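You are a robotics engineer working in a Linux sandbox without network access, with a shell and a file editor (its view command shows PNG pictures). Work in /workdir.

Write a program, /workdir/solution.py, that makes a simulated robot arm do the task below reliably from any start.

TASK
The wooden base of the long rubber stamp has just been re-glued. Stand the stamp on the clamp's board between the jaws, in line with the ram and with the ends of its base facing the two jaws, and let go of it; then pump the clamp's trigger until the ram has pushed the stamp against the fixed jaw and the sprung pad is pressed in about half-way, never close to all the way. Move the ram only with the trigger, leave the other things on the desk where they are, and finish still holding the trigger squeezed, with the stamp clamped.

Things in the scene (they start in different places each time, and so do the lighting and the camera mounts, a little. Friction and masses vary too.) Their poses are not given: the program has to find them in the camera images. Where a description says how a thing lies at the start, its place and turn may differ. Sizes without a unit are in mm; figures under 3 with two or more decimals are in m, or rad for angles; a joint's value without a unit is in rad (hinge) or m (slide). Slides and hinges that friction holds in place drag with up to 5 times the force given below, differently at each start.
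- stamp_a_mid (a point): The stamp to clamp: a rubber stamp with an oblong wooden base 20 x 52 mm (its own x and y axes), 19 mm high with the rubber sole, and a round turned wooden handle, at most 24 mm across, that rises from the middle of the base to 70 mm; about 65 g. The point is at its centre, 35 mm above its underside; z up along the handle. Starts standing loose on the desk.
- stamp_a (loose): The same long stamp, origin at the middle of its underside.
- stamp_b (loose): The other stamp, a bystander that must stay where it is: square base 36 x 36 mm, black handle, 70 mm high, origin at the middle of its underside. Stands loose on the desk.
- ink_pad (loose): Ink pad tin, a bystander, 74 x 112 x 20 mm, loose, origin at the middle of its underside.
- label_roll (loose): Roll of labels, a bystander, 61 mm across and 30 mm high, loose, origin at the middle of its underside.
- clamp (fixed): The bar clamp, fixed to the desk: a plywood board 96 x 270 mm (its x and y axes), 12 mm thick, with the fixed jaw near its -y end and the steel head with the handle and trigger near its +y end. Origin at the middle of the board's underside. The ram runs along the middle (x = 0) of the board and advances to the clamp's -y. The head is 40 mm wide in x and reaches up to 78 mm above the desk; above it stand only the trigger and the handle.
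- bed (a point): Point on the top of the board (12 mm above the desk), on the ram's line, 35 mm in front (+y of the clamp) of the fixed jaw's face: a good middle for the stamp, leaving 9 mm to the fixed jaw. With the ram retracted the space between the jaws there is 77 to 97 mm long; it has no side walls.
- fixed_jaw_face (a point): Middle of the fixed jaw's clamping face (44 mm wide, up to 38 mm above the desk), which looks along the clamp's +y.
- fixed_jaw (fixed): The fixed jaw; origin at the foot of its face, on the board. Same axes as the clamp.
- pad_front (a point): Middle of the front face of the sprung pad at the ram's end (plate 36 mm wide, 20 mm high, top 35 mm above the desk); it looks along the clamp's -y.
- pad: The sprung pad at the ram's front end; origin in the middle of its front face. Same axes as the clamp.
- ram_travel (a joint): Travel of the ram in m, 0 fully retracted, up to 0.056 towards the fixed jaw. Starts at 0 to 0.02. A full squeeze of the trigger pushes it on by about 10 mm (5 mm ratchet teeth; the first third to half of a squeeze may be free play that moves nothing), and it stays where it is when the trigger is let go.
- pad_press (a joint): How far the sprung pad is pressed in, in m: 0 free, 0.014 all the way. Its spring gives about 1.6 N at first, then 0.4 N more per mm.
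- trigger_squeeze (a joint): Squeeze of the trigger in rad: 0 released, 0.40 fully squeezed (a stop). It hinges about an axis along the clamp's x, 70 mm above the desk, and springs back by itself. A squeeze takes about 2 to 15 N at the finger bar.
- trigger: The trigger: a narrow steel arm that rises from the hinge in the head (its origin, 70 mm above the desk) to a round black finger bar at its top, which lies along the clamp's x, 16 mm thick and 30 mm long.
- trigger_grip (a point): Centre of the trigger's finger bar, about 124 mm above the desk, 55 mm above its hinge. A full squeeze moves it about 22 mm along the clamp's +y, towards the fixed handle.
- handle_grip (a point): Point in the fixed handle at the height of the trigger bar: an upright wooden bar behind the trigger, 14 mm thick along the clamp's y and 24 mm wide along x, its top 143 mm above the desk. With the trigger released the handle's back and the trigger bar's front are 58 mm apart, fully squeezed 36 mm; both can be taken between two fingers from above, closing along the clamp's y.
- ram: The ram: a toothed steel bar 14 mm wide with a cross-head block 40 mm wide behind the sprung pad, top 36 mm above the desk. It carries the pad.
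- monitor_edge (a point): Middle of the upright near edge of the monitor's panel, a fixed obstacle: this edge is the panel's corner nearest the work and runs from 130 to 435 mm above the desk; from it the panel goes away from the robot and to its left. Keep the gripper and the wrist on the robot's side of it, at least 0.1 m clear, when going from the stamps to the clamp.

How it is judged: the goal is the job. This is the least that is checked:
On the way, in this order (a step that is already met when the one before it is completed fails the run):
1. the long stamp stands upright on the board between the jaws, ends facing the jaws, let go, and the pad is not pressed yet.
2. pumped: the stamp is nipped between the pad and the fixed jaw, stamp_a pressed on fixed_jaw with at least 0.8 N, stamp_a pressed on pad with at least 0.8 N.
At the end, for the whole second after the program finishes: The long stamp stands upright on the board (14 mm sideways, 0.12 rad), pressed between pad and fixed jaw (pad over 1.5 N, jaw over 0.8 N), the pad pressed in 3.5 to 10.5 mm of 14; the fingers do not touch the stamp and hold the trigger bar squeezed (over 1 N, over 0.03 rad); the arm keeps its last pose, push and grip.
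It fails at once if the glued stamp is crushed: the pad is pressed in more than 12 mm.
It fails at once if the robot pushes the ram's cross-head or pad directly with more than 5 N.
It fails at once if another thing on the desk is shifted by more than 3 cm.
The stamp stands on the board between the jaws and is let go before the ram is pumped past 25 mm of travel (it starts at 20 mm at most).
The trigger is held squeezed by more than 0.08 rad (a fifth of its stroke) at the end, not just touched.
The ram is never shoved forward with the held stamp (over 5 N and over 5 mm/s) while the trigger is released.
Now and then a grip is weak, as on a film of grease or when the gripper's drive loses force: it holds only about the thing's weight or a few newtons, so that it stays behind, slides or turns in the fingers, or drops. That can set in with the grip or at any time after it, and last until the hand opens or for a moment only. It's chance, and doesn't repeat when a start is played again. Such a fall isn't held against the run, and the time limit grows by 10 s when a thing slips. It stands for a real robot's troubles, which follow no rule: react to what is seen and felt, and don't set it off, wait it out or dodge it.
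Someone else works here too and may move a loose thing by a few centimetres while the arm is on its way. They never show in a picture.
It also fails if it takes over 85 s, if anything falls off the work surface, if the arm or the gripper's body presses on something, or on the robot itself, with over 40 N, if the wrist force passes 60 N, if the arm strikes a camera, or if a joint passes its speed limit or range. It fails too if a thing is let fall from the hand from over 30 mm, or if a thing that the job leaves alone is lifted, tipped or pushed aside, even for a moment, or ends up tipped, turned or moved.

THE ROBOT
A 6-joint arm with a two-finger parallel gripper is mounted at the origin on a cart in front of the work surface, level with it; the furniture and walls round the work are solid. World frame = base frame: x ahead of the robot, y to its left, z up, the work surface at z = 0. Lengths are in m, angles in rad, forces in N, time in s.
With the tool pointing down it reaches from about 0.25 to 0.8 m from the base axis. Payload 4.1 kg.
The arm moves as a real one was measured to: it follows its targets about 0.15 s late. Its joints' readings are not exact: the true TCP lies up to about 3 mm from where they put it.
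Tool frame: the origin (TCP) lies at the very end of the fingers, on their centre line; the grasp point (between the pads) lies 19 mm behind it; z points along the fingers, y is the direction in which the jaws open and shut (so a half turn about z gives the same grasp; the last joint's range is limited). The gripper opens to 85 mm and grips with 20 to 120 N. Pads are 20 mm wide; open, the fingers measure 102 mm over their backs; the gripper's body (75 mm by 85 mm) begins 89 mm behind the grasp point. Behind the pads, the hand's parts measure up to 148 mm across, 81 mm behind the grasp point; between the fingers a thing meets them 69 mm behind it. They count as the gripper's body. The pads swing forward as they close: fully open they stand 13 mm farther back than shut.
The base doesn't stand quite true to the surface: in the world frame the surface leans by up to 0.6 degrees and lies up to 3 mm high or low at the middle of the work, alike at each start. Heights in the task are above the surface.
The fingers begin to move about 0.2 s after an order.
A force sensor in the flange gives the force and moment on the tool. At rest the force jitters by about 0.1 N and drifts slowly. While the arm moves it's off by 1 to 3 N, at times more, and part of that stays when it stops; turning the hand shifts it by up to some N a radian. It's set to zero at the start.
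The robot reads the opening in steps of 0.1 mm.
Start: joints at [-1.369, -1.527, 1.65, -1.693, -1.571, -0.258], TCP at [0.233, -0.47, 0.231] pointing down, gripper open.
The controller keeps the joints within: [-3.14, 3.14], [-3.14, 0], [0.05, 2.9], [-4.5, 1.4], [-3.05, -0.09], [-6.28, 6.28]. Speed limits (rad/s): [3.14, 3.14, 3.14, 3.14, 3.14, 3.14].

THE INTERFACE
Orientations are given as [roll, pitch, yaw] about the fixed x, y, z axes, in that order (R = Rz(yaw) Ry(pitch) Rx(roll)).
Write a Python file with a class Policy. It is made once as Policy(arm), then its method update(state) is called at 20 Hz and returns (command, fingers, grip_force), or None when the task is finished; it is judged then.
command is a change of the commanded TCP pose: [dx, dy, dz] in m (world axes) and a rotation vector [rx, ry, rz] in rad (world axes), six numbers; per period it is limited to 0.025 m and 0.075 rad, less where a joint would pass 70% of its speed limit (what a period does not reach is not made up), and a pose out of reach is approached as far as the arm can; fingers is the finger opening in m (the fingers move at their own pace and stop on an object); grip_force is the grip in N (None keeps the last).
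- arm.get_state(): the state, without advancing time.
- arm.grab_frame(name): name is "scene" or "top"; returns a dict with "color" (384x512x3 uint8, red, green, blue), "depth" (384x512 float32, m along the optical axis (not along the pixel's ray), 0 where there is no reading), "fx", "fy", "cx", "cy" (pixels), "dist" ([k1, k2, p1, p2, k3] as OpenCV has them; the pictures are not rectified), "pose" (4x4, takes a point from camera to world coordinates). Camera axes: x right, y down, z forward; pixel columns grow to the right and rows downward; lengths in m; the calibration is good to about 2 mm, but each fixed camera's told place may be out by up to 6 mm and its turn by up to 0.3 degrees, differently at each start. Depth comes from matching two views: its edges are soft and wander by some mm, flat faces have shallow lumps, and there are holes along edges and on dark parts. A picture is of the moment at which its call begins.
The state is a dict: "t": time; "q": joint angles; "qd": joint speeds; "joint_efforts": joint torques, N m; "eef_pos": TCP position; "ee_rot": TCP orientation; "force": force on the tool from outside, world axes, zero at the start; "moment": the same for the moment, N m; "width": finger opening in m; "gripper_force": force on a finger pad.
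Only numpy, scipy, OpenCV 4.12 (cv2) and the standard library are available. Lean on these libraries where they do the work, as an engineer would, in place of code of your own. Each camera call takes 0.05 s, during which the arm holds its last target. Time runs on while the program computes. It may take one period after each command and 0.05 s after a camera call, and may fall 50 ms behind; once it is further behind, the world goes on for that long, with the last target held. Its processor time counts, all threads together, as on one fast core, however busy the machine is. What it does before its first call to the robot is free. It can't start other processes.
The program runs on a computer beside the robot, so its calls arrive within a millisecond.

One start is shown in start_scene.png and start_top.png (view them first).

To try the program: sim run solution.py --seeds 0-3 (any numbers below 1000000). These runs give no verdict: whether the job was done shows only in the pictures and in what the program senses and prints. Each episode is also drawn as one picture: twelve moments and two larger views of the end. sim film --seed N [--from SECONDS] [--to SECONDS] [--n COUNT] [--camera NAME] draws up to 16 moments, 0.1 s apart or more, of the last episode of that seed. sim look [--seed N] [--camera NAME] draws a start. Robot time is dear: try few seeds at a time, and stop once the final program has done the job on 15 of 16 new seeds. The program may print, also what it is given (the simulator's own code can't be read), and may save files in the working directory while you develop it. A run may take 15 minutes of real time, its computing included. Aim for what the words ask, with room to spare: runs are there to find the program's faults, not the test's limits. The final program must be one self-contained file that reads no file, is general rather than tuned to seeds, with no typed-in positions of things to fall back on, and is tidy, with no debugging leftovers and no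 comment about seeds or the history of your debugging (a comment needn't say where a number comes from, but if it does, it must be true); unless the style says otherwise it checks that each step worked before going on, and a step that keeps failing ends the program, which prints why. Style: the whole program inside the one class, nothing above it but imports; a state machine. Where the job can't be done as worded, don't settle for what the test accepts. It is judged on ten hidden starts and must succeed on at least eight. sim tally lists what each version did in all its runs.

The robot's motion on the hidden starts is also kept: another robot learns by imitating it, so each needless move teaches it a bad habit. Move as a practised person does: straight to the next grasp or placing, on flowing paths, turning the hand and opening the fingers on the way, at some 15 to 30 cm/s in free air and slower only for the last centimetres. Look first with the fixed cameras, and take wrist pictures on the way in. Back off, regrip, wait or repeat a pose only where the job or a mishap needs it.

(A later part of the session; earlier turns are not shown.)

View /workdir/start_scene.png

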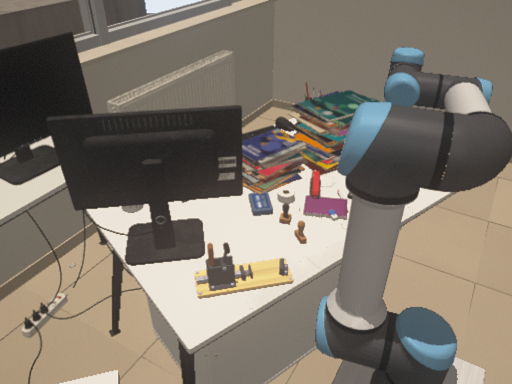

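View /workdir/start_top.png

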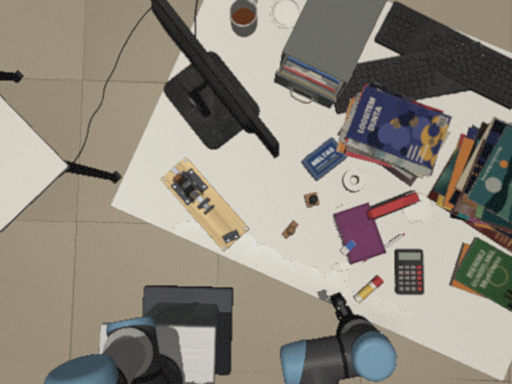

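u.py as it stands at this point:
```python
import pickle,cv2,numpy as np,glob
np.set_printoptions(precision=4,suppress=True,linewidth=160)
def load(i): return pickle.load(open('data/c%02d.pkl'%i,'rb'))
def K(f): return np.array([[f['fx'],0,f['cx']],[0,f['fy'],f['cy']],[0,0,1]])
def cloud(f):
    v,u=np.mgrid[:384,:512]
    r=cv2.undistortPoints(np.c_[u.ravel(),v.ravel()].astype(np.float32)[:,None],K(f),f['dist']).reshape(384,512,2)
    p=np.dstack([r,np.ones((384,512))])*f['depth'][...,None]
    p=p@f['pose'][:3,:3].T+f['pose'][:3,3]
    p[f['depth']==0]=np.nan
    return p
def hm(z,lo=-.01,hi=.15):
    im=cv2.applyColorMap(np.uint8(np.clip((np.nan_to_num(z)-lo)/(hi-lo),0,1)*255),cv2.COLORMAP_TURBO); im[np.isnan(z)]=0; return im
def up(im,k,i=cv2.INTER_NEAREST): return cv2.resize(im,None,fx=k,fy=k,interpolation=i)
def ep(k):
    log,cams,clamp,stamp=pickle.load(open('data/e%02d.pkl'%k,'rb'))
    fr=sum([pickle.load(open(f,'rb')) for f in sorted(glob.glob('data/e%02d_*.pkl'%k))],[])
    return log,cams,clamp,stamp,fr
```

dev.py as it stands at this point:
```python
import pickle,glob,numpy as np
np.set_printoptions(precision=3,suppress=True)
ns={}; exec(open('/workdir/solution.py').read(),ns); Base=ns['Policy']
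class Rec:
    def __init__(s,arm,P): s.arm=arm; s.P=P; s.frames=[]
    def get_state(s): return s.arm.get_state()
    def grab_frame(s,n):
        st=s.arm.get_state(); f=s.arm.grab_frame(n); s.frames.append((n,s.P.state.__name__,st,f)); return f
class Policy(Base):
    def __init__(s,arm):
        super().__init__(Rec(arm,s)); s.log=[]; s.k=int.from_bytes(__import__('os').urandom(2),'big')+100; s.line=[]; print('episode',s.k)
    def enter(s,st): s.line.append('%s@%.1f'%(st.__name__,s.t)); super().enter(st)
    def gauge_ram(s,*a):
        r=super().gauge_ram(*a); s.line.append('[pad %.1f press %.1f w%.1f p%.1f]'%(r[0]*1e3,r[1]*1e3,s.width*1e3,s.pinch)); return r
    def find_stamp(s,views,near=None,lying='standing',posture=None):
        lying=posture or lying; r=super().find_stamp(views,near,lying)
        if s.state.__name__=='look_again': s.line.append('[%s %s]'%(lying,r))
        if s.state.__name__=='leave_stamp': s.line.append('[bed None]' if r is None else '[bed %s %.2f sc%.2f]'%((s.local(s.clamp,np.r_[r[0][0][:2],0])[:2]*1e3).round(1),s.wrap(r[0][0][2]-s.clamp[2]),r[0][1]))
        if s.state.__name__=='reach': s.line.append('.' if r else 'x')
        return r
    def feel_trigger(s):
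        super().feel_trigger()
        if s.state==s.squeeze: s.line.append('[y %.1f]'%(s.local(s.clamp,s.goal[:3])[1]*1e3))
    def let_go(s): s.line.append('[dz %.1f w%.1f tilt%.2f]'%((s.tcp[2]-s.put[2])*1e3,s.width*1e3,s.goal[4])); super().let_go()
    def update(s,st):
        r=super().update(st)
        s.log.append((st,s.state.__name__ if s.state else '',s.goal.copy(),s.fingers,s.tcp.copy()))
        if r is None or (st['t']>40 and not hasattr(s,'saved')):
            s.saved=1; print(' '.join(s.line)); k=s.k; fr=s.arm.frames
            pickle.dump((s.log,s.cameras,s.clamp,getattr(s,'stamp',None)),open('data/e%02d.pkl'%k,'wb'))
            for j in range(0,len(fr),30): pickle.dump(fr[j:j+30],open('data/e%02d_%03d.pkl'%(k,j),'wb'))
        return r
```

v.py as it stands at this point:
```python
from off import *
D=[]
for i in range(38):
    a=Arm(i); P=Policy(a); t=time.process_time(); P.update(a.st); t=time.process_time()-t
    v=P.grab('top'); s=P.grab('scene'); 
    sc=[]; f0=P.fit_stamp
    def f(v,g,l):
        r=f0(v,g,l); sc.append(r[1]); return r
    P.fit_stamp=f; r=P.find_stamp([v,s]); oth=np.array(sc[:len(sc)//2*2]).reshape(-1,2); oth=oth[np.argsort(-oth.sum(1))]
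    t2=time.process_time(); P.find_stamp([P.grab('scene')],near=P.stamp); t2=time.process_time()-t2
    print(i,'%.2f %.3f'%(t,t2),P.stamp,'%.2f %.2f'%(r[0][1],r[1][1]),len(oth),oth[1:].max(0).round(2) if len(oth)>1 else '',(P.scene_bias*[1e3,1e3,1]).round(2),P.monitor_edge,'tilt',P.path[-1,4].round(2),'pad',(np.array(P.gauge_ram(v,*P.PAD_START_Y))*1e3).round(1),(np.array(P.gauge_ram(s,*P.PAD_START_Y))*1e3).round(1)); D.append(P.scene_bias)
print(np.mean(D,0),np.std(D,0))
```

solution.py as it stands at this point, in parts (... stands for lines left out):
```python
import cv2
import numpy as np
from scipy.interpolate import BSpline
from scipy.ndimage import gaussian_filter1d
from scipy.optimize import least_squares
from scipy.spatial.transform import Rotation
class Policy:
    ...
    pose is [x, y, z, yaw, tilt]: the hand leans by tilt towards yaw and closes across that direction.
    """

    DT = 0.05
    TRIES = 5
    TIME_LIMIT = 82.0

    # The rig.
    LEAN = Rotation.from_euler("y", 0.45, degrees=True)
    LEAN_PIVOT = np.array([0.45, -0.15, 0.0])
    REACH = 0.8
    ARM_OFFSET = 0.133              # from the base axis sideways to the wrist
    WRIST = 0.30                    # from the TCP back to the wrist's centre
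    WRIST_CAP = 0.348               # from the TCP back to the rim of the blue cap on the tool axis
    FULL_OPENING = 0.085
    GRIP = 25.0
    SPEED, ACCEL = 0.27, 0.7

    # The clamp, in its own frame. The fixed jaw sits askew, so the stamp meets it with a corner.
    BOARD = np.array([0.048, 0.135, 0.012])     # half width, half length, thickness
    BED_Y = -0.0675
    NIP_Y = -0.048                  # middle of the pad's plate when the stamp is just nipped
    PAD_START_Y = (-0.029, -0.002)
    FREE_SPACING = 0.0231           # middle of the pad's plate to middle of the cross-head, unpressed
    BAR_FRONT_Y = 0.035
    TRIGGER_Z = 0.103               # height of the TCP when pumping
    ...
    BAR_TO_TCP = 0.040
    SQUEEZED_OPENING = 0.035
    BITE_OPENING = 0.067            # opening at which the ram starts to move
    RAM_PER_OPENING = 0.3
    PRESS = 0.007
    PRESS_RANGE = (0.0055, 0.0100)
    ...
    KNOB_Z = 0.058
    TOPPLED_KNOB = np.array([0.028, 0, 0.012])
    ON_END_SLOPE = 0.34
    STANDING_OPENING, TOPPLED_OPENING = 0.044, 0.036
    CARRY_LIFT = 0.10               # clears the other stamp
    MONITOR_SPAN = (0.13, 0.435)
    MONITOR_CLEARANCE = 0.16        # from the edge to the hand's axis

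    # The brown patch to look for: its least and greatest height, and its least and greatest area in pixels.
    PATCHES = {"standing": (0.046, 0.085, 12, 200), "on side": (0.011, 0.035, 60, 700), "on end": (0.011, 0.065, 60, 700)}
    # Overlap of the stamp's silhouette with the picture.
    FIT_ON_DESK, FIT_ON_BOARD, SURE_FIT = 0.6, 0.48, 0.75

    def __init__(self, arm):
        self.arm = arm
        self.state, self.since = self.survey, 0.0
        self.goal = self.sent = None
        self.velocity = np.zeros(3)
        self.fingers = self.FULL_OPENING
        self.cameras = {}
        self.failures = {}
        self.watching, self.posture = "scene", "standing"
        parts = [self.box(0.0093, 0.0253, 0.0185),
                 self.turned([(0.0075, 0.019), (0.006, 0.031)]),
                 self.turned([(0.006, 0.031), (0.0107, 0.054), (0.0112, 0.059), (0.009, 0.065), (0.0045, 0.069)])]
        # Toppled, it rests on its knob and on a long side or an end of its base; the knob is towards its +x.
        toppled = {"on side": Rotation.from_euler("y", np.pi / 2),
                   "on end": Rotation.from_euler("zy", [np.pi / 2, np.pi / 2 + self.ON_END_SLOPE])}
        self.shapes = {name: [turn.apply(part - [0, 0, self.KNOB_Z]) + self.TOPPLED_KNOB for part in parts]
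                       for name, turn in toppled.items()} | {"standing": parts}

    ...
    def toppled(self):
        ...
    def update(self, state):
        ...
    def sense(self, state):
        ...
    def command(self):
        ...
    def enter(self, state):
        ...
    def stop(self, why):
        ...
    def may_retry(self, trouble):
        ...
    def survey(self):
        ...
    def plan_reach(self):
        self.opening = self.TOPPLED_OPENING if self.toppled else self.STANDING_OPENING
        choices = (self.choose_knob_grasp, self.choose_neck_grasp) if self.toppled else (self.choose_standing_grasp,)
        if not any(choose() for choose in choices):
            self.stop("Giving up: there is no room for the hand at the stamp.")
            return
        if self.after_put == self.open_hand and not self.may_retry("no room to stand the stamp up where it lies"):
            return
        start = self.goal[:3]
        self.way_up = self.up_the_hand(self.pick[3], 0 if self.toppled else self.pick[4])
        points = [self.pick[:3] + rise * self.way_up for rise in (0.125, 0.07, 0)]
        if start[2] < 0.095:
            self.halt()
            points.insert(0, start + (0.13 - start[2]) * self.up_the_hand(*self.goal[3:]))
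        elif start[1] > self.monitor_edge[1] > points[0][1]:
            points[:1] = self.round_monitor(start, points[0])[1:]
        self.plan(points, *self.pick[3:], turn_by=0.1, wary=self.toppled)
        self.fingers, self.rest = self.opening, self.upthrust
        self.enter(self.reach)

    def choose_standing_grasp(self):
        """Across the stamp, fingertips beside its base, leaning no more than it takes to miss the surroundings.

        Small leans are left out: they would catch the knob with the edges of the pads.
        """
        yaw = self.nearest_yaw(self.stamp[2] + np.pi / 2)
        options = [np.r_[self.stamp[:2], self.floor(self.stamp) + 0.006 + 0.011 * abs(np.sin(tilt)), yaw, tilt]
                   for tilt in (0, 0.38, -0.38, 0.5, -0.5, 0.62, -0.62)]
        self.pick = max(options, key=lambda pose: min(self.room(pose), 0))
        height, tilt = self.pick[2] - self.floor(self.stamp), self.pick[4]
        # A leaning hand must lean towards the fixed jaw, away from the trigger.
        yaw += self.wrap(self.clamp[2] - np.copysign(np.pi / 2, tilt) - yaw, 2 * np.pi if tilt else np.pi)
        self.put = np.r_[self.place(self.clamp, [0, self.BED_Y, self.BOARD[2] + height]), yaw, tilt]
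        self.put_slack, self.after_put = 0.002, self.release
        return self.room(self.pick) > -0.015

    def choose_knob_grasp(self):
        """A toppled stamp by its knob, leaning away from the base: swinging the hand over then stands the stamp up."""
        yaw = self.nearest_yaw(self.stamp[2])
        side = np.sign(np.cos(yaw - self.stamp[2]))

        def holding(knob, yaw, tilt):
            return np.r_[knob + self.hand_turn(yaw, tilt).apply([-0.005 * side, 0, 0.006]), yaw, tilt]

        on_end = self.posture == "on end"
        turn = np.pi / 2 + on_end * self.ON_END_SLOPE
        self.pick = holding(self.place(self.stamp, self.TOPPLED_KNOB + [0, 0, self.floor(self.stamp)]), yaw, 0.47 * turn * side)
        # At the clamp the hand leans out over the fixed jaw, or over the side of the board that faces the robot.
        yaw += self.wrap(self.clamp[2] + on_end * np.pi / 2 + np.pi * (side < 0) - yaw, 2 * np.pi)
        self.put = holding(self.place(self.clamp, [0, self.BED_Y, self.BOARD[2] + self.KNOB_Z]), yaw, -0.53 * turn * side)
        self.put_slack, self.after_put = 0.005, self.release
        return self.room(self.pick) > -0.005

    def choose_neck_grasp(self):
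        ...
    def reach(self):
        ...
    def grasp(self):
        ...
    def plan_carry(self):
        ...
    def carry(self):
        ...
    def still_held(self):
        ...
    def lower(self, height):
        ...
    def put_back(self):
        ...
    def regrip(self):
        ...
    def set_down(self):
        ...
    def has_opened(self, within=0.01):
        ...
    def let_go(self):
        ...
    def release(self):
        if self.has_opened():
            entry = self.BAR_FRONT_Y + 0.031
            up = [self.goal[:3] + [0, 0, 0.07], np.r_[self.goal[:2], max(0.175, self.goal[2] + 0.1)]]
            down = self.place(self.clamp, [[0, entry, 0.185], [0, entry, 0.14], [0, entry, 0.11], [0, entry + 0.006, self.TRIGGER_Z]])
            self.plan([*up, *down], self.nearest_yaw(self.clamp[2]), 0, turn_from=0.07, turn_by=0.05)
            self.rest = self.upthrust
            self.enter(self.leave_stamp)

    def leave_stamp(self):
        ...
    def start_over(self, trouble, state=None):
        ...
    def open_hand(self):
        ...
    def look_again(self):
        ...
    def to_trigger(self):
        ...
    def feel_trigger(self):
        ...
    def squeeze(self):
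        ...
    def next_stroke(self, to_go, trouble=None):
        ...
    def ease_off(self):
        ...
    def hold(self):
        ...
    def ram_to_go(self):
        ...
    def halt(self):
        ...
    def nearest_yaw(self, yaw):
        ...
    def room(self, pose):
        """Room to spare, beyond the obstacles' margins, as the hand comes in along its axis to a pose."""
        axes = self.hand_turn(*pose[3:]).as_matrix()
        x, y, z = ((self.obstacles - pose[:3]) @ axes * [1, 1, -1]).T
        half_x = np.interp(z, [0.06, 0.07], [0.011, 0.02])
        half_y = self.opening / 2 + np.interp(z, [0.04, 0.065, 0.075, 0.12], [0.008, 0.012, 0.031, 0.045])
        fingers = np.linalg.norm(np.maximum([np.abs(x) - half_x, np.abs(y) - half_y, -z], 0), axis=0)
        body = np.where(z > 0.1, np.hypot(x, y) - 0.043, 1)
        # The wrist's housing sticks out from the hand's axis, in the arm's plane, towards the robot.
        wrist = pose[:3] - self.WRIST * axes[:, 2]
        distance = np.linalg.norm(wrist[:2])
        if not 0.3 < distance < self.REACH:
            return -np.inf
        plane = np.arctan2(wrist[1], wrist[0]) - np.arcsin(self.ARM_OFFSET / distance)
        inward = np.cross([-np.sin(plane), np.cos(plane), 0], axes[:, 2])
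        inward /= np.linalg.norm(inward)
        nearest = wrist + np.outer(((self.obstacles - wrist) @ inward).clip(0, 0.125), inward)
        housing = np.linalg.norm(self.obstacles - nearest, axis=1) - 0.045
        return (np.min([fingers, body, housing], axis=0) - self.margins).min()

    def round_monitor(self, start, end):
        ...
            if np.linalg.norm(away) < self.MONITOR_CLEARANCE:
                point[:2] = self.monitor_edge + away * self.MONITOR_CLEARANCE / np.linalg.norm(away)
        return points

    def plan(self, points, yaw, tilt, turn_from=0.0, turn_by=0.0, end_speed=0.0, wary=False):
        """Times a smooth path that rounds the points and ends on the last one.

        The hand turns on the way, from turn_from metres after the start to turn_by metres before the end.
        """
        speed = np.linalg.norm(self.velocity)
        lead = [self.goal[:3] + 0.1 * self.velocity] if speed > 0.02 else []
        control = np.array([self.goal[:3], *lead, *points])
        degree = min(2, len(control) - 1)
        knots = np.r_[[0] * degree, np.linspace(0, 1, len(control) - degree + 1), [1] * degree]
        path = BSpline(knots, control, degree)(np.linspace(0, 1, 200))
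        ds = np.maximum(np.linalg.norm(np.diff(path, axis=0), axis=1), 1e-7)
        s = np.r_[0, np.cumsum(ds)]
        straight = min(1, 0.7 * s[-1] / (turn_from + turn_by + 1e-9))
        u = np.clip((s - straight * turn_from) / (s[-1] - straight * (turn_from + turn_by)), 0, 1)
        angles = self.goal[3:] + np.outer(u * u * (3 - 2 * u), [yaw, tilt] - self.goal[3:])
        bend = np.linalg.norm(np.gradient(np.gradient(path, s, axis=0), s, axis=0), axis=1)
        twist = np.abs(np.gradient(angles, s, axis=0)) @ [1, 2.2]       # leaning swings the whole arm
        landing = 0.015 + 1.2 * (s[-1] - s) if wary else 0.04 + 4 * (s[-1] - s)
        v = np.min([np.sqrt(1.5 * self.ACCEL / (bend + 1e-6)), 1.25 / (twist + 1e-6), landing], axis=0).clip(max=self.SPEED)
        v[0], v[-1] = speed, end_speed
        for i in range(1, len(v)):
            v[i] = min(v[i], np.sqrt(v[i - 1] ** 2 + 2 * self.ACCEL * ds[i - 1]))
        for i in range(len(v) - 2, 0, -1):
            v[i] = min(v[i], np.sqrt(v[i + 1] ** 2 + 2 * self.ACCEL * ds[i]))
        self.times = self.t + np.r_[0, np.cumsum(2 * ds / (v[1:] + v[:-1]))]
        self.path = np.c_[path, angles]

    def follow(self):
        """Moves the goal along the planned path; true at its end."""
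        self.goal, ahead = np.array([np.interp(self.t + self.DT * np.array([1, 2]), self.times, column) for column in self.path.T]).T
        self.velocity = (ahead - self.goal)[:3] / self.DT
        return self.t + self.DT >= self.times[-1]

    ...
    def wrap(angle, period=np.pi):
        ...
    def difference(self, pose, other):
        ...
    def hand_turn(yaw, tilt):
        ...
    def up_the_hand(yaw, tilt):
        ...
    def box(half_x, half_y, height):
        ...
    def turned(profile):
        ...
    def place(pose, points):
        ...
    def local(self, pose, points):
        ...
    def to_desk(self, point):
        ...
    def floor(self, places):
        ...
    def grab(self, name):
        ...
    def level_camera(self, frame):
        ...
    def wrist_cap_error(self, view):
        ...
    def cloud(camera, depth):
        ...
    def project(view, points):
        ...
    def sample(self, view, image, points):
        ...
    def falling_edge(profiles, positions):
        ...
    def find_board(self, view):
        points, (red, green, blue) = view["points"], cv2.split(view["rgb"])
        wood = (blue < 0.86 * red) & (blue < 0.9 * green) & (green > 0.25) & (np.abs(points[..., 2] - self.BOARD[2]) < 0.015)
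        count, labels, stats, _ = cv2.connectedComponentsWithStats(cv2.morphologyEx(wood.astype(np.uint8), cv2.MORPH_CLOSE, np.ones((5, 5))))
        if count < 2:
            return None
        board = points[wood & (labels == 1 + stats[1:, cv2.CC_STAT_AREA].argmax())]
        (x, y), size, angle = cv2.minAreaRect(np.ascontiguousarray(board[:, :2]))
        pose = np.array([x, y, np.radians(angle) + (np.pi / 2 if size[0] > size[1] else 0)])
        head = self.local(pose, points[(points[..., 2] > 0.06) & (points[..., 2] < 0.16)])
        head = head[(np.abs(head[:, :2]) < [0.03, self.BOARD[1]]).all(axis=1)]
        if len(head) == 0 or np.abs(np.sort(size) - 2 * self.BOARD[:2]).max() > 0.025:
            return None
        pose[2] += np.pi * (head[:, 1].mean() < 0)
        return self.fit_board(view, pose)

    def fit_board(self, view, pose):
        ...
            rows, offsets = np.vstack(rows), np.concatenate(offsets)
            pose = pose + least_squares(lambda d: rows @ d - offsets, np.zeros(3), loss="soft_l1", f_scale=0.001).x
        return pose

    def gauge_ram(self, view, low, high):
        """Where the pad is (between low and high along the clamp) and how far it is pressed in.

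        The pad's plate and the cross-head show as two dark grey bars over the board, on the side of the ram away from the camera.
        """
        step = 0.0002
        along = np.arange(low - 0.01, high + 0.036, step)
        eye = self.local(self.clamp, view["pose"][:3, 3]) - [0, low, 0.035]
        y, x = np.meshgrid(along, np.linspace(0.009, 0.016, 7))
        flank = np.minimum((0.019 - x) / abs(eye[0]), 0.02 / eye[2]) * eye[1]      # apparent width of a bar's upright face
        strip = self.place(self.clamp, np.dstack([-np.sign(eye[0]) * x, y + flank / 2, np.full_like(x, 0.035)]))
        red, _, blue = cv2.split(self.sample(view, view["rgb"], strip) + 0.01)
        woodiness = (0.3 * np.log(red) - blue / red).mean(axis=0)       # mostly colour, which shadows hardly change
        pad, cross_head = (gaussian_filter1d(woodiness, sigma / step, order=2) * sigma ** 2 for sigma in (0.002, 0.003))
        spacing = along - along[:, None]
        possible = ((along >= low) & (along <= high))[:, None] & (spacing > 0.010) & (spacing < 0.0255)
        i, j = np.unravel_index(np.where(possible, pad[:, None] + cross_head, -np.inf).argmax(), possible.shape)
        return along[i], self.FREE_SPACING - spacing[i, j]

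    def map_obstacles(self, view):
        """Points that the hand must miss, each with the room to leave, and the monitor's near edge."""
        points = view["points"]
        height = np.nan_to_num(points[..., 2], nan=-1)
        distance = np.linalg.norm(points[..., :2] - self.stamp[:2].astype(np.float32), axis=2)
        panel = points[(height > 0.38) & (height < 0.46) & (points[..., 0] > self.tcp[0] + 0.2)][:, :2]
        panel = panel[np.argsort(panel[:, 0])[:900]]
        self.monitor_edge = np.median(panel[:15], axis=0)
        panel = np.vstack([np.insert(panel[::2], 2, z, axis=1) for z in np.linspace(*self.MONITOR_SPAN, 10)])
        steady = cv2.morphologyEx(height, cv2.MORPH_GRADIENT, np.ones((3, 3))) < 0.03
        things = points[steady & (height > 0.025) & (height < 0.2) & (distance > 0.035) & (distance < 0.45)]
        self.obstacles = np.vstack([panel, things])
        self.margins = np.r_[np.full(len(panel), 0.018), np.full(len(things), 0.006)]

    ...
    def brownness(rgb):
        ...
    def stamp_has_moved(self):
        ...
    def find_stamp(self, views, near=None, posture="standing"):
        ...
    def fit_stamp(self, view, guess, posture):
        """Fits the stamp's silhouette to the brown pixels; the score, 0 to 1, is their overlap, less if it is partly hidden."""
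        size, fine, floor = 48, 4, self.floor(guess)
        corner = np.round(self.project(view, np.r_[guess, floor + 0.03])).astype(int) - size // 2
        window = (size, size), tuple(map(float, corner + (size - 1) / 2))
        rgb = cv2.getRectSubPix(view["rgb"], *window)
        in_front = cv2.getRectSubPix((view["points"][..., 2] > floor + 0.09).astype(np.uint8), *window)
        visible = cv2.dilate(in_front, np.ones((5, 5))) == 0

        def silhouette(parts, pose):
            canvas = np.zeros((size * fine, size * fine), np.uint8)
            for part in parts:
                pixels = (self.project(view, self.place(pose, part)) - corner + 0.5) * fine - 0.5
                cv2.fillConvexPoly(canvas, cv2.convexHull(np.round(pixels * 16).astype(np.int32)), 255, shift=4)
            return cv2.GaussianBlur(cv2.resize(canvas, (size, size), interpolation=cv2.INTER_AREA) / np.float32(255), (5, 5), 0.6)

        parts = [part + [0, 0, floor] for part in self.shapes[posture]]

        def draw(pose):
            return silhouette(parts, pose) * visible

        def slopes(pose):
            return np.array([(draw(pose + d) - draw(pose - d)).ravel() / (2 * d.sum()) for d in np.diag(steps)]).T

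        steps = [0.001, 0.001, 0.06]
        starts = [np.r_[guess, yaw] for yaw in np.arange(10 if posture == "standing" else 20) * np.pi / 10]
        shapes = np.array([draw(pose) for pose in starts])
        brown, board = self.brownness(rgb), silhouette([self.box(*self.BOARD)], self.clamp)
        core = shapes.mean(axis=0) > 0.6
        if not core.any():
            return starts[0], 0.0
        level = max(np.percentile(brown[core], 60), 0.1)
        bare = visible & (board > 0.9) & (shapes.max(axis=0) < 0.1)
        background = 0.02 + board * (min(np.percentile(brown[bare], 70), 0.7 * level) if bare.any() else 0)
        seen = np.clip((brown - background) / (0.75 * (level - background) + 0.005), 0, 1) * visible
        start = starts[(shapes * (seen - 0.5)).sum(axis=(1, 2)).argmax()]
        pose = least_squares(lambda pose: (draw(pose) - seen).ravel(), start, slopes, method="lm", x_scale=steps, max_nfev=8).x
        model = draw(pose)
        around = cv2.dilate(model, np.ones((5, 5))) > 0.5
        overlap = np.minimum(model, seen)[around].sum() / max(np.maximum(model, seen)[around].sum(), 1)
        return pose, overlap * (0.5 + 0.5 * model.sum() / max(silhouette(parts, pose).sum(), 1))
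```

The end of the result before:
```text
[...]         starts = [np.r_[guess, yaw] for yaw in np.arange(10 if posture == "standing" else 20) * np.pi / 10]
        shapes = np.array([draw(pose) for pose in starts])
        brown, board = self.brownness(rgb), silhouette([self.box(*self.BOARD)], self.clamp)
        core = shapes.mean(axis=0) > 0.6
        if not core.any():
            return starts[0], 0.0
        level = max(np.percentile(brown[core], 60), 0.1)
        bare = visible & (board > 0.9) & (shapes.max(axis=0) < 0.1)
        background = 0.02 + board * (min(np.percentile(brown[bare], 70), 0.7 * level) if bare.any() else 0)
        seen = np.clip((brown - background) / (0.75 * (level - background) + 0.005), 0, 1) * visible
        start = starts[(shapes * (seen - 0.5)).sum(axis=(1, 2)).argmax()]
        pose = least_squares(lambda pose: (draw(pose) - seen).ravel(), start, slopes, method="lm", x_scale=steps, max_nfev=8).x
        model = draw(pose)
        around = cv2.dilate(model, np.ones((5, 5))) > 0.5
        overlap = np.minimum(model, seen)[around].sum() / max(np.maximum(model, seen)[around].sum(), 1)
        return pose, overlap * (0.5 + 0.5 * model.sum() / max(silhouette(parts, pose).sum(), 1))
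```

```bash
cd /workdir; python3 - <<'E'
s=open('solution.py').read()
def rep(a,b,n=1):
    global s
    assert s.count(a)==n,(a,s.count(a))
    s=s.replace(a,b)
rep("GRIP = 25.0","GRIP = 20.0")
rep('''        """Across the stamp, fingertips beside its base, leaning no more than it takes to miss the surroundings.

        Small leans are left out: they would catch the knob with the edges of the pads.
        """
        yaw = self.nearest_yaw(self.stamp[2] + np.pi / 2)
        options = [np.r_[self.stamp[:2], self.floor(self.stamp) + 0.006 + 0.011 * abs(np.sin(tilt)), yaw, tilt]
                   for tilt in (0, 0.38, -0.38, 0.5, -0.5, 0.62, -0.62)]
        self.pick = max(options, key=lambda pose: min(self.room(pose), 0))
        height, tilt = self.pick[2] - self.floor(self.stamp), self.pick[4]
''','''        """Across the stamp with the fingertips beside its base; higher up, or leaning, if something is in the way.

        Small leans are left out: they would catch the knob with the edges of the pads.
        """
        yaw, floor = self.nearest_yaw(self.stamp[2] + np.pi / 2), self.floor(self.stamp)
        leaning = [(0.006 + 0.011 * np.sin(tilt), side * tilt) for tilt in (0.38, 0.5, 0.62) for side in (1, -1)]
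        options = [np.r_[self.stamp[:2], floor + z, yaw, tilt] for z, tilt in [(0.006, 0), (0.038, 0), *leaning]]
        self.pick = max(options, key=lambda pose: min(self.room(pose), 0))
        height, tilt = self.pick[2] - floor, self.pick[4]
''')
rep("""        x, y, z = ((self.obstacles - pose[:3]) @ axes""","""        raised = self.obstacles[:, 2] > self.floor(self.stamp) + 0.009
        obstacles = self.obstacles[raised]
        x, y, z = ((obstacles - pose[:3]) @ axes""")
rep("np.outer(((self.obstacles - wrist)","np.outer(((obstacles - wrist)")
rep("np.linalg.norm(self.obstacles - nearest","np.linalg.norm(obstacles - nearest")
rep("axis=0) - self.margins).min()","axis=0) - self.margins[raised]).min()")
rep("""        things = points[steady & (height > 0.025) & (height < 0.2) & (distance > 0.035) & (distance < 0.45)]
""","""        smooth = cv2.medianBlur(height, 5)
        things = steady & (smooth > 0.009) & (smooth < 0.2) & (distance > 0.038) & (distance < 0.35)
        things = np.c_[points[things][:, :2], smooth[things]]
""")
rep("""        self.watching, self.posture = "scene", "standing"
""","""        self.watching, self.posture = "scene", "standing"

        # The stamp as convex parts: base, neck and knob, each a little slim as the cameras see them.
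""")
rep('''    PATCHES = {"standing": (0.046, 0.085, 12, 200), "on side": (0.011, 0.035, 60, 700), "on end": (0.011, 0.065, 60, 700)}
''','''    PATCHES = {"standing": (0.046, 0.085, 12, 200),
               "on side": (0.011, 0.035, 60, 700),
               "on end": (0.011, 0.065, 60, 700)}
''')
rep("""    # The rig.
""","""    # The rig. The desk's lean is the same at every start; it is the mean of the planes that the cameras see.
""")
rep("""        self.pick = holding(self.place(self.stamp, self.TOPPLED_KNOB + [0, 0, self.floor(self.stamp)]), yaw, 0.47 * turn * side)
""","""        knob = self.place(self.stamp, self.TOPPLED_KNOB + [0, 0, self.floor(self.stamp)])
        self.pick = holding(knob, yaw, 0.47 * turn * side)
""")
rep("""        self.put = holding(self.place(self.clamp, [0, self.BED_Y, self.BOARD[2] + self.KNOB_Z]), yaw, -0.53 * turn * side)
""","""        knob = self.place(self.clamp, [0, self.BED_Y, self.BOARD[2] + self.KNOB_Z])
        self.put = holding(knob, yaw, -0.53 * turn * side)
""")
rep("""            down = self.place(self.clamp, [[0, entry, 0.185], [0, entry, 0.14], [0, entry, 0.11], [0, entry + 0.006, self.TRIGGER_Z]])
""","""            down = self.place(self.clamp, [*([0, entry, z] for z in (0.185, 0.14, 0.11)), [0, entry + 0.006, self.TRIGGER_Z]])
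""")
rep("""        count, labels, stats, _ = cv2.connectedComponentsWithStats(cv2.morphologyEx(wood.astype(np.uint8), cv2.MORPH_CLOSE, np.ones((5, 5))))
""","""        closed = cv2.morphologyEx(wood.astype(np.uint8), cv2.MORPH_CLOSE, np.ones((5, 5)))
        count, labels, stats, _ = cv2.connectedComponentsWithStats(closed)
""")
rep("""        The pad's plate and the cross-head show as two dark grey bars over the board, on the side of the ram away from the camera.
""","""        The pad's plate and the cross-head show as two dark grey bars against the board,
        on the side of the ram away from the camera.
""")
rep("""            return cv2.GaussianBlur(cv2.resize(canvas, (size, size), interpolation=cv2.INTER_AREA) / np.float32(255), (5, 5), 0.6)
""","""            cover = cv2.resize(canvas, (size, size), interpolation=cv2.INTER_AREA) / np.float32(255)
            return cv2.GaussianBlur(cover, (5, 5), 0.6)
""")
rep("""        self.goal, ahead = np.array([np.interp(self.t + self.DT * np.array([1, 2]), self.times, column) for column in self.path.T]).T
""","""        times = [self.t + self.DT, self.t + 2 * self.DT]
        self.goal, ahead = np.array([np.interp(times, self.times, column) for column in self.path.T]).T
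""")
rep("""        pose = least_squares(lambda pose: (draw(pose) - seen).ravel(), start, slopes, method="lm", x_scale=steps, max_nfev=8).x
""","""        pose = least_squares(lambda pose: (draw(pose) - seen).ravel(), start, slopes,
                             method="lm", x_scale=steps, max_nfev=8).x
""")
rep("""turn_by metres before the end.
""","""turn_by metres before the end.
        A wary path slows down earlier, for a landing whose height is uncertain.
""")
open('solution.py','w').write(s)
d=open('dev.py').read()
d=d.replace("'[dz %.1f w%.1f tilt%.2f]'%((s.tcp[2]-s.put[2])*1e3,","'[z%.0f dz %.1f w%.1f tilt%.2f]'%(s.pick[2]*1e3,(s.tcp[2]-s.put[2])*1e3,")
open('dev.py','w').write(d)
E
sed -i "s/'tilt',P.path\[-1,4\].round(2)/'tilt',P.pick[[2,4]].round(3)/" v.py; python3 v.py | grep -o "^[0-9]* [0-9.]* \|tilt \[[^]]*\]" | paste - - | awk '{printf "%s | ",$0}'; echo; sed -n 318,535p solution.py; awk 'length>125' solution.py
```

```text
0 0.27 	tilt [0.006 0.   ] | 1 0.28 	tilt [0.006 0.   ] | 2 0.26 	tilt [0.006 0.   ] | 3 0.30 	tilt [0.006 0.   ] | 4 0.29 	tilt [0.006 0.   ] | 5 0.28 	tilt [0.006 0.   ] | 6 0.26 	tilt [0.006 0.   ] | 7 0.31 	tilt [0.006 0.   ] | 8 0.29 	tilt [0.006 0.   ] | 9 0.29 	tilt [0.006 0.   ] | 10 0.34 	tilt [0.006 0.   ] | 11 0.26 	tilt [0.006 0.   ] | 12 0.30 	tilt [0.01 0.38] | 13 0.30 	tilt [0.006 0.   ] | 14 0.21 	tilt [0.006 0.   ] | 15 0.20 	tilt [0.006 0.   ] | 16 0.21 	tilt [0.006 0.   ] | 17 0.26 	tilt [0.006 0.   ] | 18 0.20 	tilt [0.006 0.   ] | 19 0.21 	tilt [0.006 0.   ] | 20 0.19 	tilt [0.006 0.   ] | 21 0.29 	tilt [0.006 0.   ] | 22 0.32 	tilt [0.006 0.   ] | 23 0.28 	tilt [0.006 0.   ] | 24 0.37 	tilt [0.006 0.   ] | 25 0.25 	tilt [0.006 0.   ] | 26 0.28 	tilt [0.006 0.   ] | 27 0.32 	tilt [0.006 0.   ] | 28 0.24 	tilt [0.006 0.   ] | 29 0.29 	tilt [ 0.012 -0.62 ] | 30 0.26 	tilt [0.006 0.   ] | 31 0.30 	tilt [0.006 0.   ] | 32 0.25 	tilt [0.006 0.   ] | 33 0.28 	tilt [0.006 0.   ] | 34 0.28 	tilt [0.006 0.   ] | 35 0.36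 	tilt [0.006 0.   ] | 36 0.22 	tilt [0.006 0.   ] | 37 0.27 	tilt [0.006 0.   ] | 
            up = [self.goal[:3] + [0, 0, 0.07], np.r_[self.goal[:2], max(0.175, self.goal[2] + 0.1)]]
            down = self.place(self.clamp, [*([0, entry, z] for z in (0.185, 0.14, 0.11)), [0, entry + 0.006, self.TRIGGER_Z]])
            self.plan([*up, *down], self.nearest_yaw(self.clamp[2]), 0, turn_from=0.07, turn_by=0.05)
            self.rest = self.upthrust
            self.enter(self.leave_stamp)

    def leave_stamp(self):
        self.follow()
        if self.tcp[2] < 0.125 or abs(self.goal[4]) > 0.2:
            return
        bed = np.r_[self.place(self.clamp, [0, self.BED_Y, 0])[:2], self.clamp[2]]
        (seen, score), = self.find_stamp([self.grab("scene")], near=bed) or [(bed, 0)]
        x, y, _ = self.local(self.clamp, np.r_[seen[:2], 0])
        in_line = score > 0 and abs(x) < 0.008 and abs(y - self.BED_Y) < 0.015 and abs(self.wrap(seen[2] - bed[2])) < 0.2
        # Wood on wood can be hard to make out: a poor picture does not overrule a placing that felt right.
        if in_line or score < self.SURE_FIT and self.felt_right:
            self.fingers = self.FULL_OPENING
            self.enter(self.to_trigger)
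        else:
            self.start_over("the stamp does not stand in line between the jaws")

    def start_over(self, trouble, state=None):
        if self.may_retry(trouble):
            self.halt()
            self.fingers = self.opening
            self.enter(state or self.open_hand)

    def open_hand(self):
        if self.has_opened():
            rise = max(0.14 - self.goal[2], 0.001)
            self.plan([self.goal[:3] + rise * self.up_the_hand(*self.goal[3:])], self.goal[3], 0, turn_from=0.07)
            self.enter(self.look_again)

    def look_again(self):
        if not self.follow() or self.t < self.times[-1] + 0.4 or self.t - self.looked < 0.3:
            return
        self.sent = (self.tcp, self.turn)       # at rest and unloaded, the arm stands on its commanded pose
        view = self.grab("scene")
        found = [(*fit[0], posture) for posture in self.shapes if (fit := self.find_stamp([view], posture=posture))]
        if found:
            self.stamp, _, self.posture = max(found, key=lambda fit: fit[1])
            self.scene_bias = np.zeros(3)
            self.plan_reach()
        else:
            self.may_retry("the stamp is not seen")

    # ------------------------------------------------------------------ states: the trigger

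    def to_trigger(self):
        self.follow()
        if self.upthrust - self.rest > 12:
            self.halt()
            self.stop("Giving up: the fingers landed on the trigger or the handle.")
        elif self.t > self.times[-1] - 0.1:
            self.enter(self.feel_trigger)

    def feel_trigger(self):
        """Begins the first squeeze gently and centres the hand by where the finger meets the bar."""
        self.follow()
        self.fingers -= 0.003
        if self.pinch > 0.4:
            bar_front = self.local(self.clamp, self.tcp)[1] - self.width / 2 - 0.0008
            self.goal[:3] = self.place(self.clamp, [0, bar_front + self.BAR_TO_TCP, self.TRIGGER_Z])
            self.fingers = self.SQUEEZED_OPENING
            self.enter(self.squeeze)
        elif self.width < 0.05:
            self.stop("Giving up: the trigger is not between the fingers.")

    def squeeze(self):
        stalled = self.t - self.since > 1.2
        if self.width > self.fingers + 0.0015 and not stalled:
            return
        before = self.pad_y
        to_go = self.ram_to_go()
        if to_go is None:
            return
        if stalled:
            self.next_stroke(to_go, "the trigger does not give")
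        elif to_go < 0.0015 + (self.fingers - self.SQUEEZED_OPENING) * self.RAM_PER_OPENING:
            self.enter(self.hold)
        else:
            self.next_stroke(to_go, "the ram does not advance" if before - self.pad_y < 0.001 else None)

    def next_stroke(self, to_go, trouble=None):
        if trouble is None or self.may_retry(trouble):
            self.next_opening = max(self.BITE_OPENING - max(to_go, 0.001) / self.RAM_PER_OPENING, self.SQUEEZED_OPENING)
            self.fingers = self.FULL_OPENING
            self.enter(self.ease_off)

    def ease_off(self):
        # The fingers obey late: ordered shut at this opening, they still open fully first.
        if self.t - self.since > 0.3 and self.has_opened(within=0.02):
            self.fingers = self.next_opening
            self.enter(self.squeeze)

    def hold(self):
        if self.t - self.since < 0.3:
            return
        to_go = self.ram_to_go()
        if to_go is None:
            return
        press = self.PRESS - to_go
        if press > self.PRESS_RANGE[1]:
            self.stop(f"The pad is pressed in too far ({1000 * press:.1f} mm) and the ram cannot be drawn back.")
        elif press > self.PRESS_RANGE[0] and self.pinch > 0.7:
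            self.stop(f"Clamped: the pad is pressed in {1000 * press:.1f} mm and the trigger is held.")
        elif press > self.PRESS_RANGE[0]:
            self.next_stroke(0, "the trigger is not held")
        elif self.fingers > self.SQUEEZED_OPENING + 0.003:
            self.fingers = max(self.fingers - to_go / self.RAM_PER_OPENING, self.SQUEEZED_OPENING)
            self.enter(self.squeeze)
        else:
            self.next_stroke(to_go)

    def ram_to_go(self):
        """Looks at the ram; returns how far it has still to advance, or ends the program if it is blocked."""
        self.pad_y, press = self.gauge_ram(self.grab("scene"), max(self.pad_y - 0.016, self.NIP_Y - 0.007), self.pad_y + 0.003)
        gap = self.pad_y - self.NIP_Y
        if 0.006 < gap < 0.015 and press > 0.004:
            self.stop("Giving up: the pad is pressed before the stamp can have reached the fixed jaw.")
            return None
        if gap > 0.006:
            return gap + self.PRESS
        return self.PRESS - press + (max(gap, 0) if press < 0.002 else 0)

    # ------------------------------------------------------------------ motion

    def halt(self):
        self.goal[:3], self.velocity = self.tcp, np.zeros(3)

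    def nearest_yaw(self, yaw):
        return self.goal[3] + self.wrap(yaw - self.goal[3])

    def room(self, pose):
        """Room to spare, beyond the obstacles' margins, as the hand comes in along its axis to a pose."""
        axes = self.hand_turn(*pose[3:]).as_matrix()
        raised = self.obstacles[:, 2] > self.floor(self.stamp) + 0.009
        obstacles = self.obstacles[raised]
        x, y, z = ((obstacles - pose[:3]) @ axes * [1, 1, -1]).T
        half_x = np.interp(z, [0.06, 0.07], [0.011, 0.02])
        half_y = self.opening / 2 + np.interp(z, [0.04, 0.065, 0.075, 0.12], [0.008, 0.012, 0.031, 0.045])
        fingers = np.linalg.norm(np.maximum([np.abs(x) - half_x, np.abs(y) - half_y, -z], 0), axis=0)
        body = np.where(z > 0.1, np.hypot(x, y) - 0.043, 1)
        # The wrist's housing sticks out from the hand's axis, in the arm's plane, towards the robot.
        wrist = pose[:3] - self.WRIST * axes[:, 2]
        distance = np.linalg.norm(wrist[:2])
        if not 0.3 < distance < self.REACH:
            return -np.inf
        plane = np.arctan2(wrist[1], wrist[0]) - np.arcsin(self.ARM_OFFSET / distance)
        inward = np.cross([-np.sin(plane), np.cos(plane), 0], axes[:, 2])
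        inward /= np.linalg.norm(inward)
        nearest = wrist + np.outer(((obstacles - wrist) @ inward).clip(0, 0.125), inward)
        housing = np.linalg.norm(obstacles - nearest, axis=1) - 0.045
        return (np.min([fingers, body, housing], axis=0) - self.margins[raised]).min()

    def round_monitor(self, start, end):
        """Points from start to end, bowed out towards the robot where they would pass near the monitor's edge."""
        points = np.linspace(start, end, max(3, int(np.linalg.norm(end - start) / 0.05) + 2))
        for point in points[1:-1]:
            away = point[:2] - self.monitor_edge
            away[0] = min(away[0], -0.02)
            if np.linalg.norm(away) < self.MONITOR_CLEARANCE:
                point[:2] = self.monitor_edge + away * self.MONITOR_CLEARANCE / np.linalg.norm(away)
        return points

    def plan(self, points, yaw, tilt, turn_from=0.0, turn_by=0.0, end_speed=0.0, wary=False):
        """Times a smooth path that rounds the points and ends on the last one.

        The hand turns on the way, from turn_from metres after the start to turn_by metres before the end.
        A wary path slows down earlier, for a landing whose height is uncertain.
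        """
        speed = np.linalg.norm(self.velocity)
        lead = [self.goal[:3] + 0.1 * self.velocity] if speed > 0.02 else []
        control = np.array([self.goal[:3], *lead, *points])
        degree = min(2, len(control) - 1)
        knots = np.r_[[0] * degree, np.linspace(0, 1, len(control) - degree + 1), [1] * degree]
        path = BSpline(knots, control, degree)(np.linspace(0, 1, 200))
        ds = np.maximum(np.linalg.norm(np.diff(path, axis=0), axis=1), 1e-7)
        s = np.r_[0, np.cumsum(ds)]
        straight = min(1, 0.7 * s[-1] / (turn_from + turn_by + 1e-9))
        u = np.clip((s - straight * turn_from) / (s[-1] - straight * (turn_from + turn_by)), 0, 1)
        angles = self.goal[3:] + np.outer(u * u * (3 - 2 * u), [yaw, tilt] - self.goal[3:])
        bend = np.linalg.norm(np.gradient(np.gradient(path, s, axis=0), s, axis=0), axis=1)
        twist = np.abs(np.gradient(angles, s, axis=0)) @ [1, 2.2]       # leaning swings the whole arm
        landing = 0.015 + 1.2 * (s[-1] - s) if wary else 0.04 + 4 * (s[-1] - s)
        v = np.min([np.sqrt(1.5 * self.ACCEL / (bend + 1e-6)), 1.25 / (twist + 1e-6), landing], axis=0).clip(max=self.SPEED)
        v[0], v[-1] = speed, end_speed
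        for i in range(1, len(v)):
            v[i] = min(v[i], np.sqrt(v[i - 1] ** 2 + 2 * self.ACCEL * ds[i - 1]))
        for i in range(len(v) - 2, 0, -1):
            v[i] = min(v[i], np.sqrt(v[i + 1] ** 2 + 2 * self.ACCEL * ds[i]))
        self.times = self.t + np.r_[0, np.cumsum(2 * ds / (v[1:] + v[:-1]))]
        self.path = np.c_[path, angles]

    def follow(self):
        """Moves the goal along the planned path; true at its end."""
        times = [self.t + self.DT, self.t + 2 * self.DT]
        self.goal, ahead = np.array([np.interp(times, self.times, column) for column in self.path.T]).T
        self.velocity = (ahead - self.goal)[:3] / self.DT
        return self.t + self.DT >= self.times[-1]

    # ------------------------------------------------------------------ geometry

    @staticmethod
    def wrap(angle, period=np.pi):
        return (angle + period / 2) % period - period / 2

    def difference(self, pose, other):
        return np.r_[pose[:2] - other[:2], self.wrap(pose[2] - other[2])]

    @staticmethod
    def hand_turn(yaw, tilt):
        return Rotation.from_euler("xyz", [np.pi, tilt, yaw])

    @staticmethod
    def up_the_hand(yaw, tilt):
        """The way back along the hand's axis, per unit of height."""
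        return np.array([np.tan(tilt) * np.cos(yaw), np.tan(tilt) * np.sin(yaw), 1])
            down = self.place(self.clamp, [*([0, entry, z] for z in (0.185, 0.14, 0.11)), [0, entry + 0.006, self.TRIGGER_Z]])
        self.pad_y, press = self.gauge_ram(self.grab("scene"), max(self.pad_y - 0.016, self.NIP_Y - 0.007), self.pad_y + 0.003)
                if np.linalg.norm(guess - centre) < radius and all(np.linalg.norm(guess - other) > 0.015 for other in guesses):
        """Fits the stamp's silhouette to the brown pixels; the score, 0 to 1, is their overlap, less if it is partly hidden."""
```

```bash
cd /workdir; python3 - <<'E'
s=open('solution.py').read()
def rep(a,b,n=1):
    global s
    assert s.count(a)==n,(a,s.count(a))
    s=s.replace(a,b)
rep("""        if start[2] < 0.095:
            self.halt()
            points.insert(0, start + (0.13 - start[2]) * self.up_the_hand(*self.goal[3:]))
""","""        if start[2] < 0.115:
            self.halt()
            points.insert(0, self.tcp + max(0.13 - self.tcp[2], 0.001) * self.up_the_hand(*self.goal[3:]))
""")
rep("""            down = self.place(self.clamp, [*([0, entry, z] for z in (0.185, 0.14, 0.11)), [0, entry + 0.006, self.TRIGGER_Z]])
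""","""            down = self.place(self.clamp, [[0, entry, 0.185], [0, entry, 0.14], [0, entry, 0.11],
                                           [0, entry + 0.006, self.TRIGGER_Z]])
""")
rep("""        self.pad_y, press = self.gauge_ram(self.grab("scene"), max(self.pad_y - 0.016, self.NIP_Y - 0.007), self.pad_y + 0.003)
""","""        furthest = max(self.pad_y - 0.016, self.NIP_Y - 0.007)
        self.pad_y, press = self.gauge_ram(self.grab("scene"), furthest, self.pad_y + 0.003)
""")
rep("""                if np.linalg.norm(guess - centre) < radius and all(np.linalg.norm(guess - other) > 0.015 for other in guesses):
""","""                is_new = all(np.linalg.norm(guess - other) > 0.015 for other in guesses)
                if is_new and np.linalg.norm(guess - centre) < radius:
""")
rep("to the brown pixels; the score, 0 to 1, is their overlap, less if it is partly hidden.","to the brown pixels; the score is their overlap, less if it is partly hidden.")
open('solution.py','w').write(s)
E
sim run dev.py --seeds 210,28,111,0 | tee o.txt | grep -v drawn; cat > m.py <<'E'
from u import *
import re
for k in re.findall(r'episode (\d+)',open('o.txt').read()):
    log,*_=ep(int(k)); t=np.array([l[0]['t'] for l in log]); p=np.array([l[4] for l in log]); n=np.array([l[1] for l in log])
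    d=np.linalg.norm(p[:,:2]-[.602,-.298],axis=1); c=n=='carry'
    v=np.linalg.norm(np.diff(p,axis=0),axis=1)/np.diff(t)
    print(k,'edge dist in carry',d[c][::5].round(2),'after %.2f'%d[np.flatnonzero(c)[-1]:].min()); print((v[:150:2]*100).round().astype(int))
E
python3 m.py
```

```text
seed 210: ran (13.4 s, 0.1 s of it while the program computed)
  peaks (forces smoothed over 0.04 s; joint_speed as a share of its limit): {'wrist_N': 22.18, 'joint_speed': 0.51}; upsets: ['stamp_a was moved 23 mm at 0.8 s']
  printed:
    episode 56758
    1.1 s: the stamp has been moved; trying again.
    Clamped: the pad is pressed in 6.9 mm and the trigger is held.
    [pad -21.2 press 0.1 w85.4 p0.0] reach@0.2 . . . reach@1.1 . . grasp@2.3 carry@2.7 set_down@4.8 [z6 dz -0.3 w22.1 tilt0.00] release@5.2 leave_stamp@5.5 [bed [  1.1 -65.3] 0.08 sc0.85] to_trigger@6.3 feel_trigger@7.8 squeeze@8.2 [y 73.1] [pad -29.2 press -0.3 w36.4 p13.7] ease_off@8.7 squeeze@9.2 [pad -39.6 press -0.1 w35.8 p11.4] ease_off@9.8 squeeze@10.2 [pad -47.2 press 2.1 w35.9 p12.8] ease_off@10.8 squeeze@11.2 [pad -47.2 press 6.9 w51.2 p6.5] hold@11.8 [pad -47.2 press 6.9 w50.8 p6.6]
seed 28: ran (15.71 s, 0.11 s of it while the program computed)
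  peaks (forces smoothed over 0.04 s; joint_speed as a share of its limit): {'wrist_N': 17.99, 'joint_speed': 0.55}
  printed:
    episode 3784
    Clamped: the pad is pressed in 6.9 mm and the trigger is held.
    [pad -16.0 press 0.3 w85.4 p0.0] reach@0.2 . . . . . . . grasp@3.1 carry@3.5 set_down@5.8 [z12 dz -1.0 w18.2 tilt-0.62] release@6.3 leave_stamp@6.6 [bed [ -0.6 -66.8] 0.03 sc0.64] to_trigger@8.7 feel_trigger@10.0 squeeze@10.4 [y 74.6] [pad -25.8 press 0.3 w35.5 p11.9] ease_off@10.9 squeeze@11.3 [pad -36.2 press -0.3 w35.8 p11.8] ease_off@11.9 squeeze@12.4 [pad -45.8 press 0.3 w35.8 p11.7] ease_off@13.0 squeeze@13.4 [pad -48.0 press 6.9 w37.7 p8.9] hold@14.0 [pad -48.0 press 6.9 w37.5 p8.3]
seed 111: ran (14.54 s, 0.09 s of it while the program computed)
  peaks (forces smoothed over 0.04 s; joint_speed as a share of its limit): {'wrist_N': 18.49, 'joint_speed': 0.51}
  printed:
    episode 20797
    Clamped: the pad is pressed in 6.9 mm and the trigger is held.
    [pad -9.4 press 0.1 w85.4 p0.0] reach@0.2 . . . . . grasp@2.3 carry@2.7 set_down@4.8 [z6 dz -0.4 w22.0 tilt0.00] release@5.2 leave_stamp@5.5 [bed [  2.5 -65.6] -0.01 sc0.88] to_trigger@6.3 feel_trigger@7.8 squeeze@8.3 [y 76.0] [pad -19.4 press -0.3 w35.4 p15.1] ease_off@8.8 squeeze@9.2 [pad -29.8 press -0.7 w35.8 p11.1] ease_off@9.8 squeeze@10.3 [pad -39.4 press -0.5 w35.8 p11.1] ease_off@10.9 squeeze@11.3 [pad -46.4 press 2.3 w35.8 p12.6] ease_off@11.9 squeeze@12.4 [pad -46.4 press 6.7 w51.7 p6.1] hold@12.9 [pad -46.4 press 6.9 w51.5 p6.2]
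seed 0: ran (13.88 s, 0.18 s of it while the program computed)
  peaks (forces smoothed over 0.04 s; joint_speed as a share of its limit): {'wrist_N': 18.31, 'joint_speed': 0.5}
  printed:
    episode 30454
    Clamped: the pad is pressed in 6.3 mm and the trigger is held.
    [pad -16.6 press 0.1 w85.4 p0.0] reach@0.3 . . . . . . grasp@2.6 carry@3.0 set_down@5.1 [z6 dz -0.5 w22.0 tilt0.00] release@5.5 leave_stamp@5.8 [bed [  0.5 -65.9] -0.07 sc0.68] to_trigger@6.6 feel_trigger@8.1 squeeze@8.7 [y 77.4] [pad -26.8 press 0.1 w35.6 p8.0] ease_off@9.1 squeeze@9.5 [pad -36.6 press 0.3 w35.6 p8.0] ease_off@10.1 squeeze@10.6 [pad -46.8 press -0.3 w35.6 p8.1] ease_off@11.2 squeeze@11.6 [pad -48.8 press 6.3 w38.9 p4.8] hold@12.2 [pad -48.8 press 6.3 w38.8 p4.9]
4 run
56758 edge dist in carry [0.31 0.31 0.31 0.3  0.26 0.21 0.18 0.17 0.17] after 0.15
[ 0  1  7 16 16 12 12 11 10  8 14 11 14 18 22 24 18 12  8  4  2  0  0  0  4 10 16 22 22 16 14 18 24 26 27 27 25 19 14 15 19 17 12  8  5  3  2  1  0  0  0  0  4
 10 16 23 26 24 19 10 15 13 12 12 12 13 14 16 15 12 15 16 13  9  6]
3784 edge dist in carry [0.02 0.02 0.02 0.06 0.11 0.15 0.16 0.18 0.19 0.19] after 0.19
[ 0  2  7 17 23 22 23 20 16 18 17 15 17 17 16 21 23 22 20 15 16 24 25 18 13  9  5  2  0  0  0  4 10 16 23 25 23 24 24 22 21 20 15 15 18 17 14 11 15 19 17 12  8
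  5  2  2  1  1  0  1  0  0  4 10 16 22 23 18 13 10  9  8  7  7  7]
20797 edge dist in carry [0.14 0.14 0.14 0.14 0.15 0.15 0.16 0.16 0.16] after 0.16
[ 0  2  7 17 23 24 28 30 25 28 30 23 19 13 14 23 21 14 10  6  3  1  0  0  1  6 13 20 23 19 15 17 21 24 26 26 24 18 13 15 19 16 12  8  5  2  2  1  0  0  0  0  4
 10 16 23 26 24 19 10 15 13 12 12 12 13 14 17 15 12 15 16 13  9  6]
30454 edge dist in carry [0.11 0.11 0.11 0.12 0.15 0.15 0.17 0.17 0.17] after 0.12
[ 0  2  8 17 23 21 30 29 22 30 29 22 29 22 10 14 19 16 17 11  7  3  1  0  0  1  6 13 20 22 18 15 18 22 20 21 23 23 18 13 14 19 17 13  9  5  3  1  1  1  0  0  0
  1  7 13 20 25 25 21 15 12 14 12 12 12 12 13 15 17 13 13 17 15 11]
```

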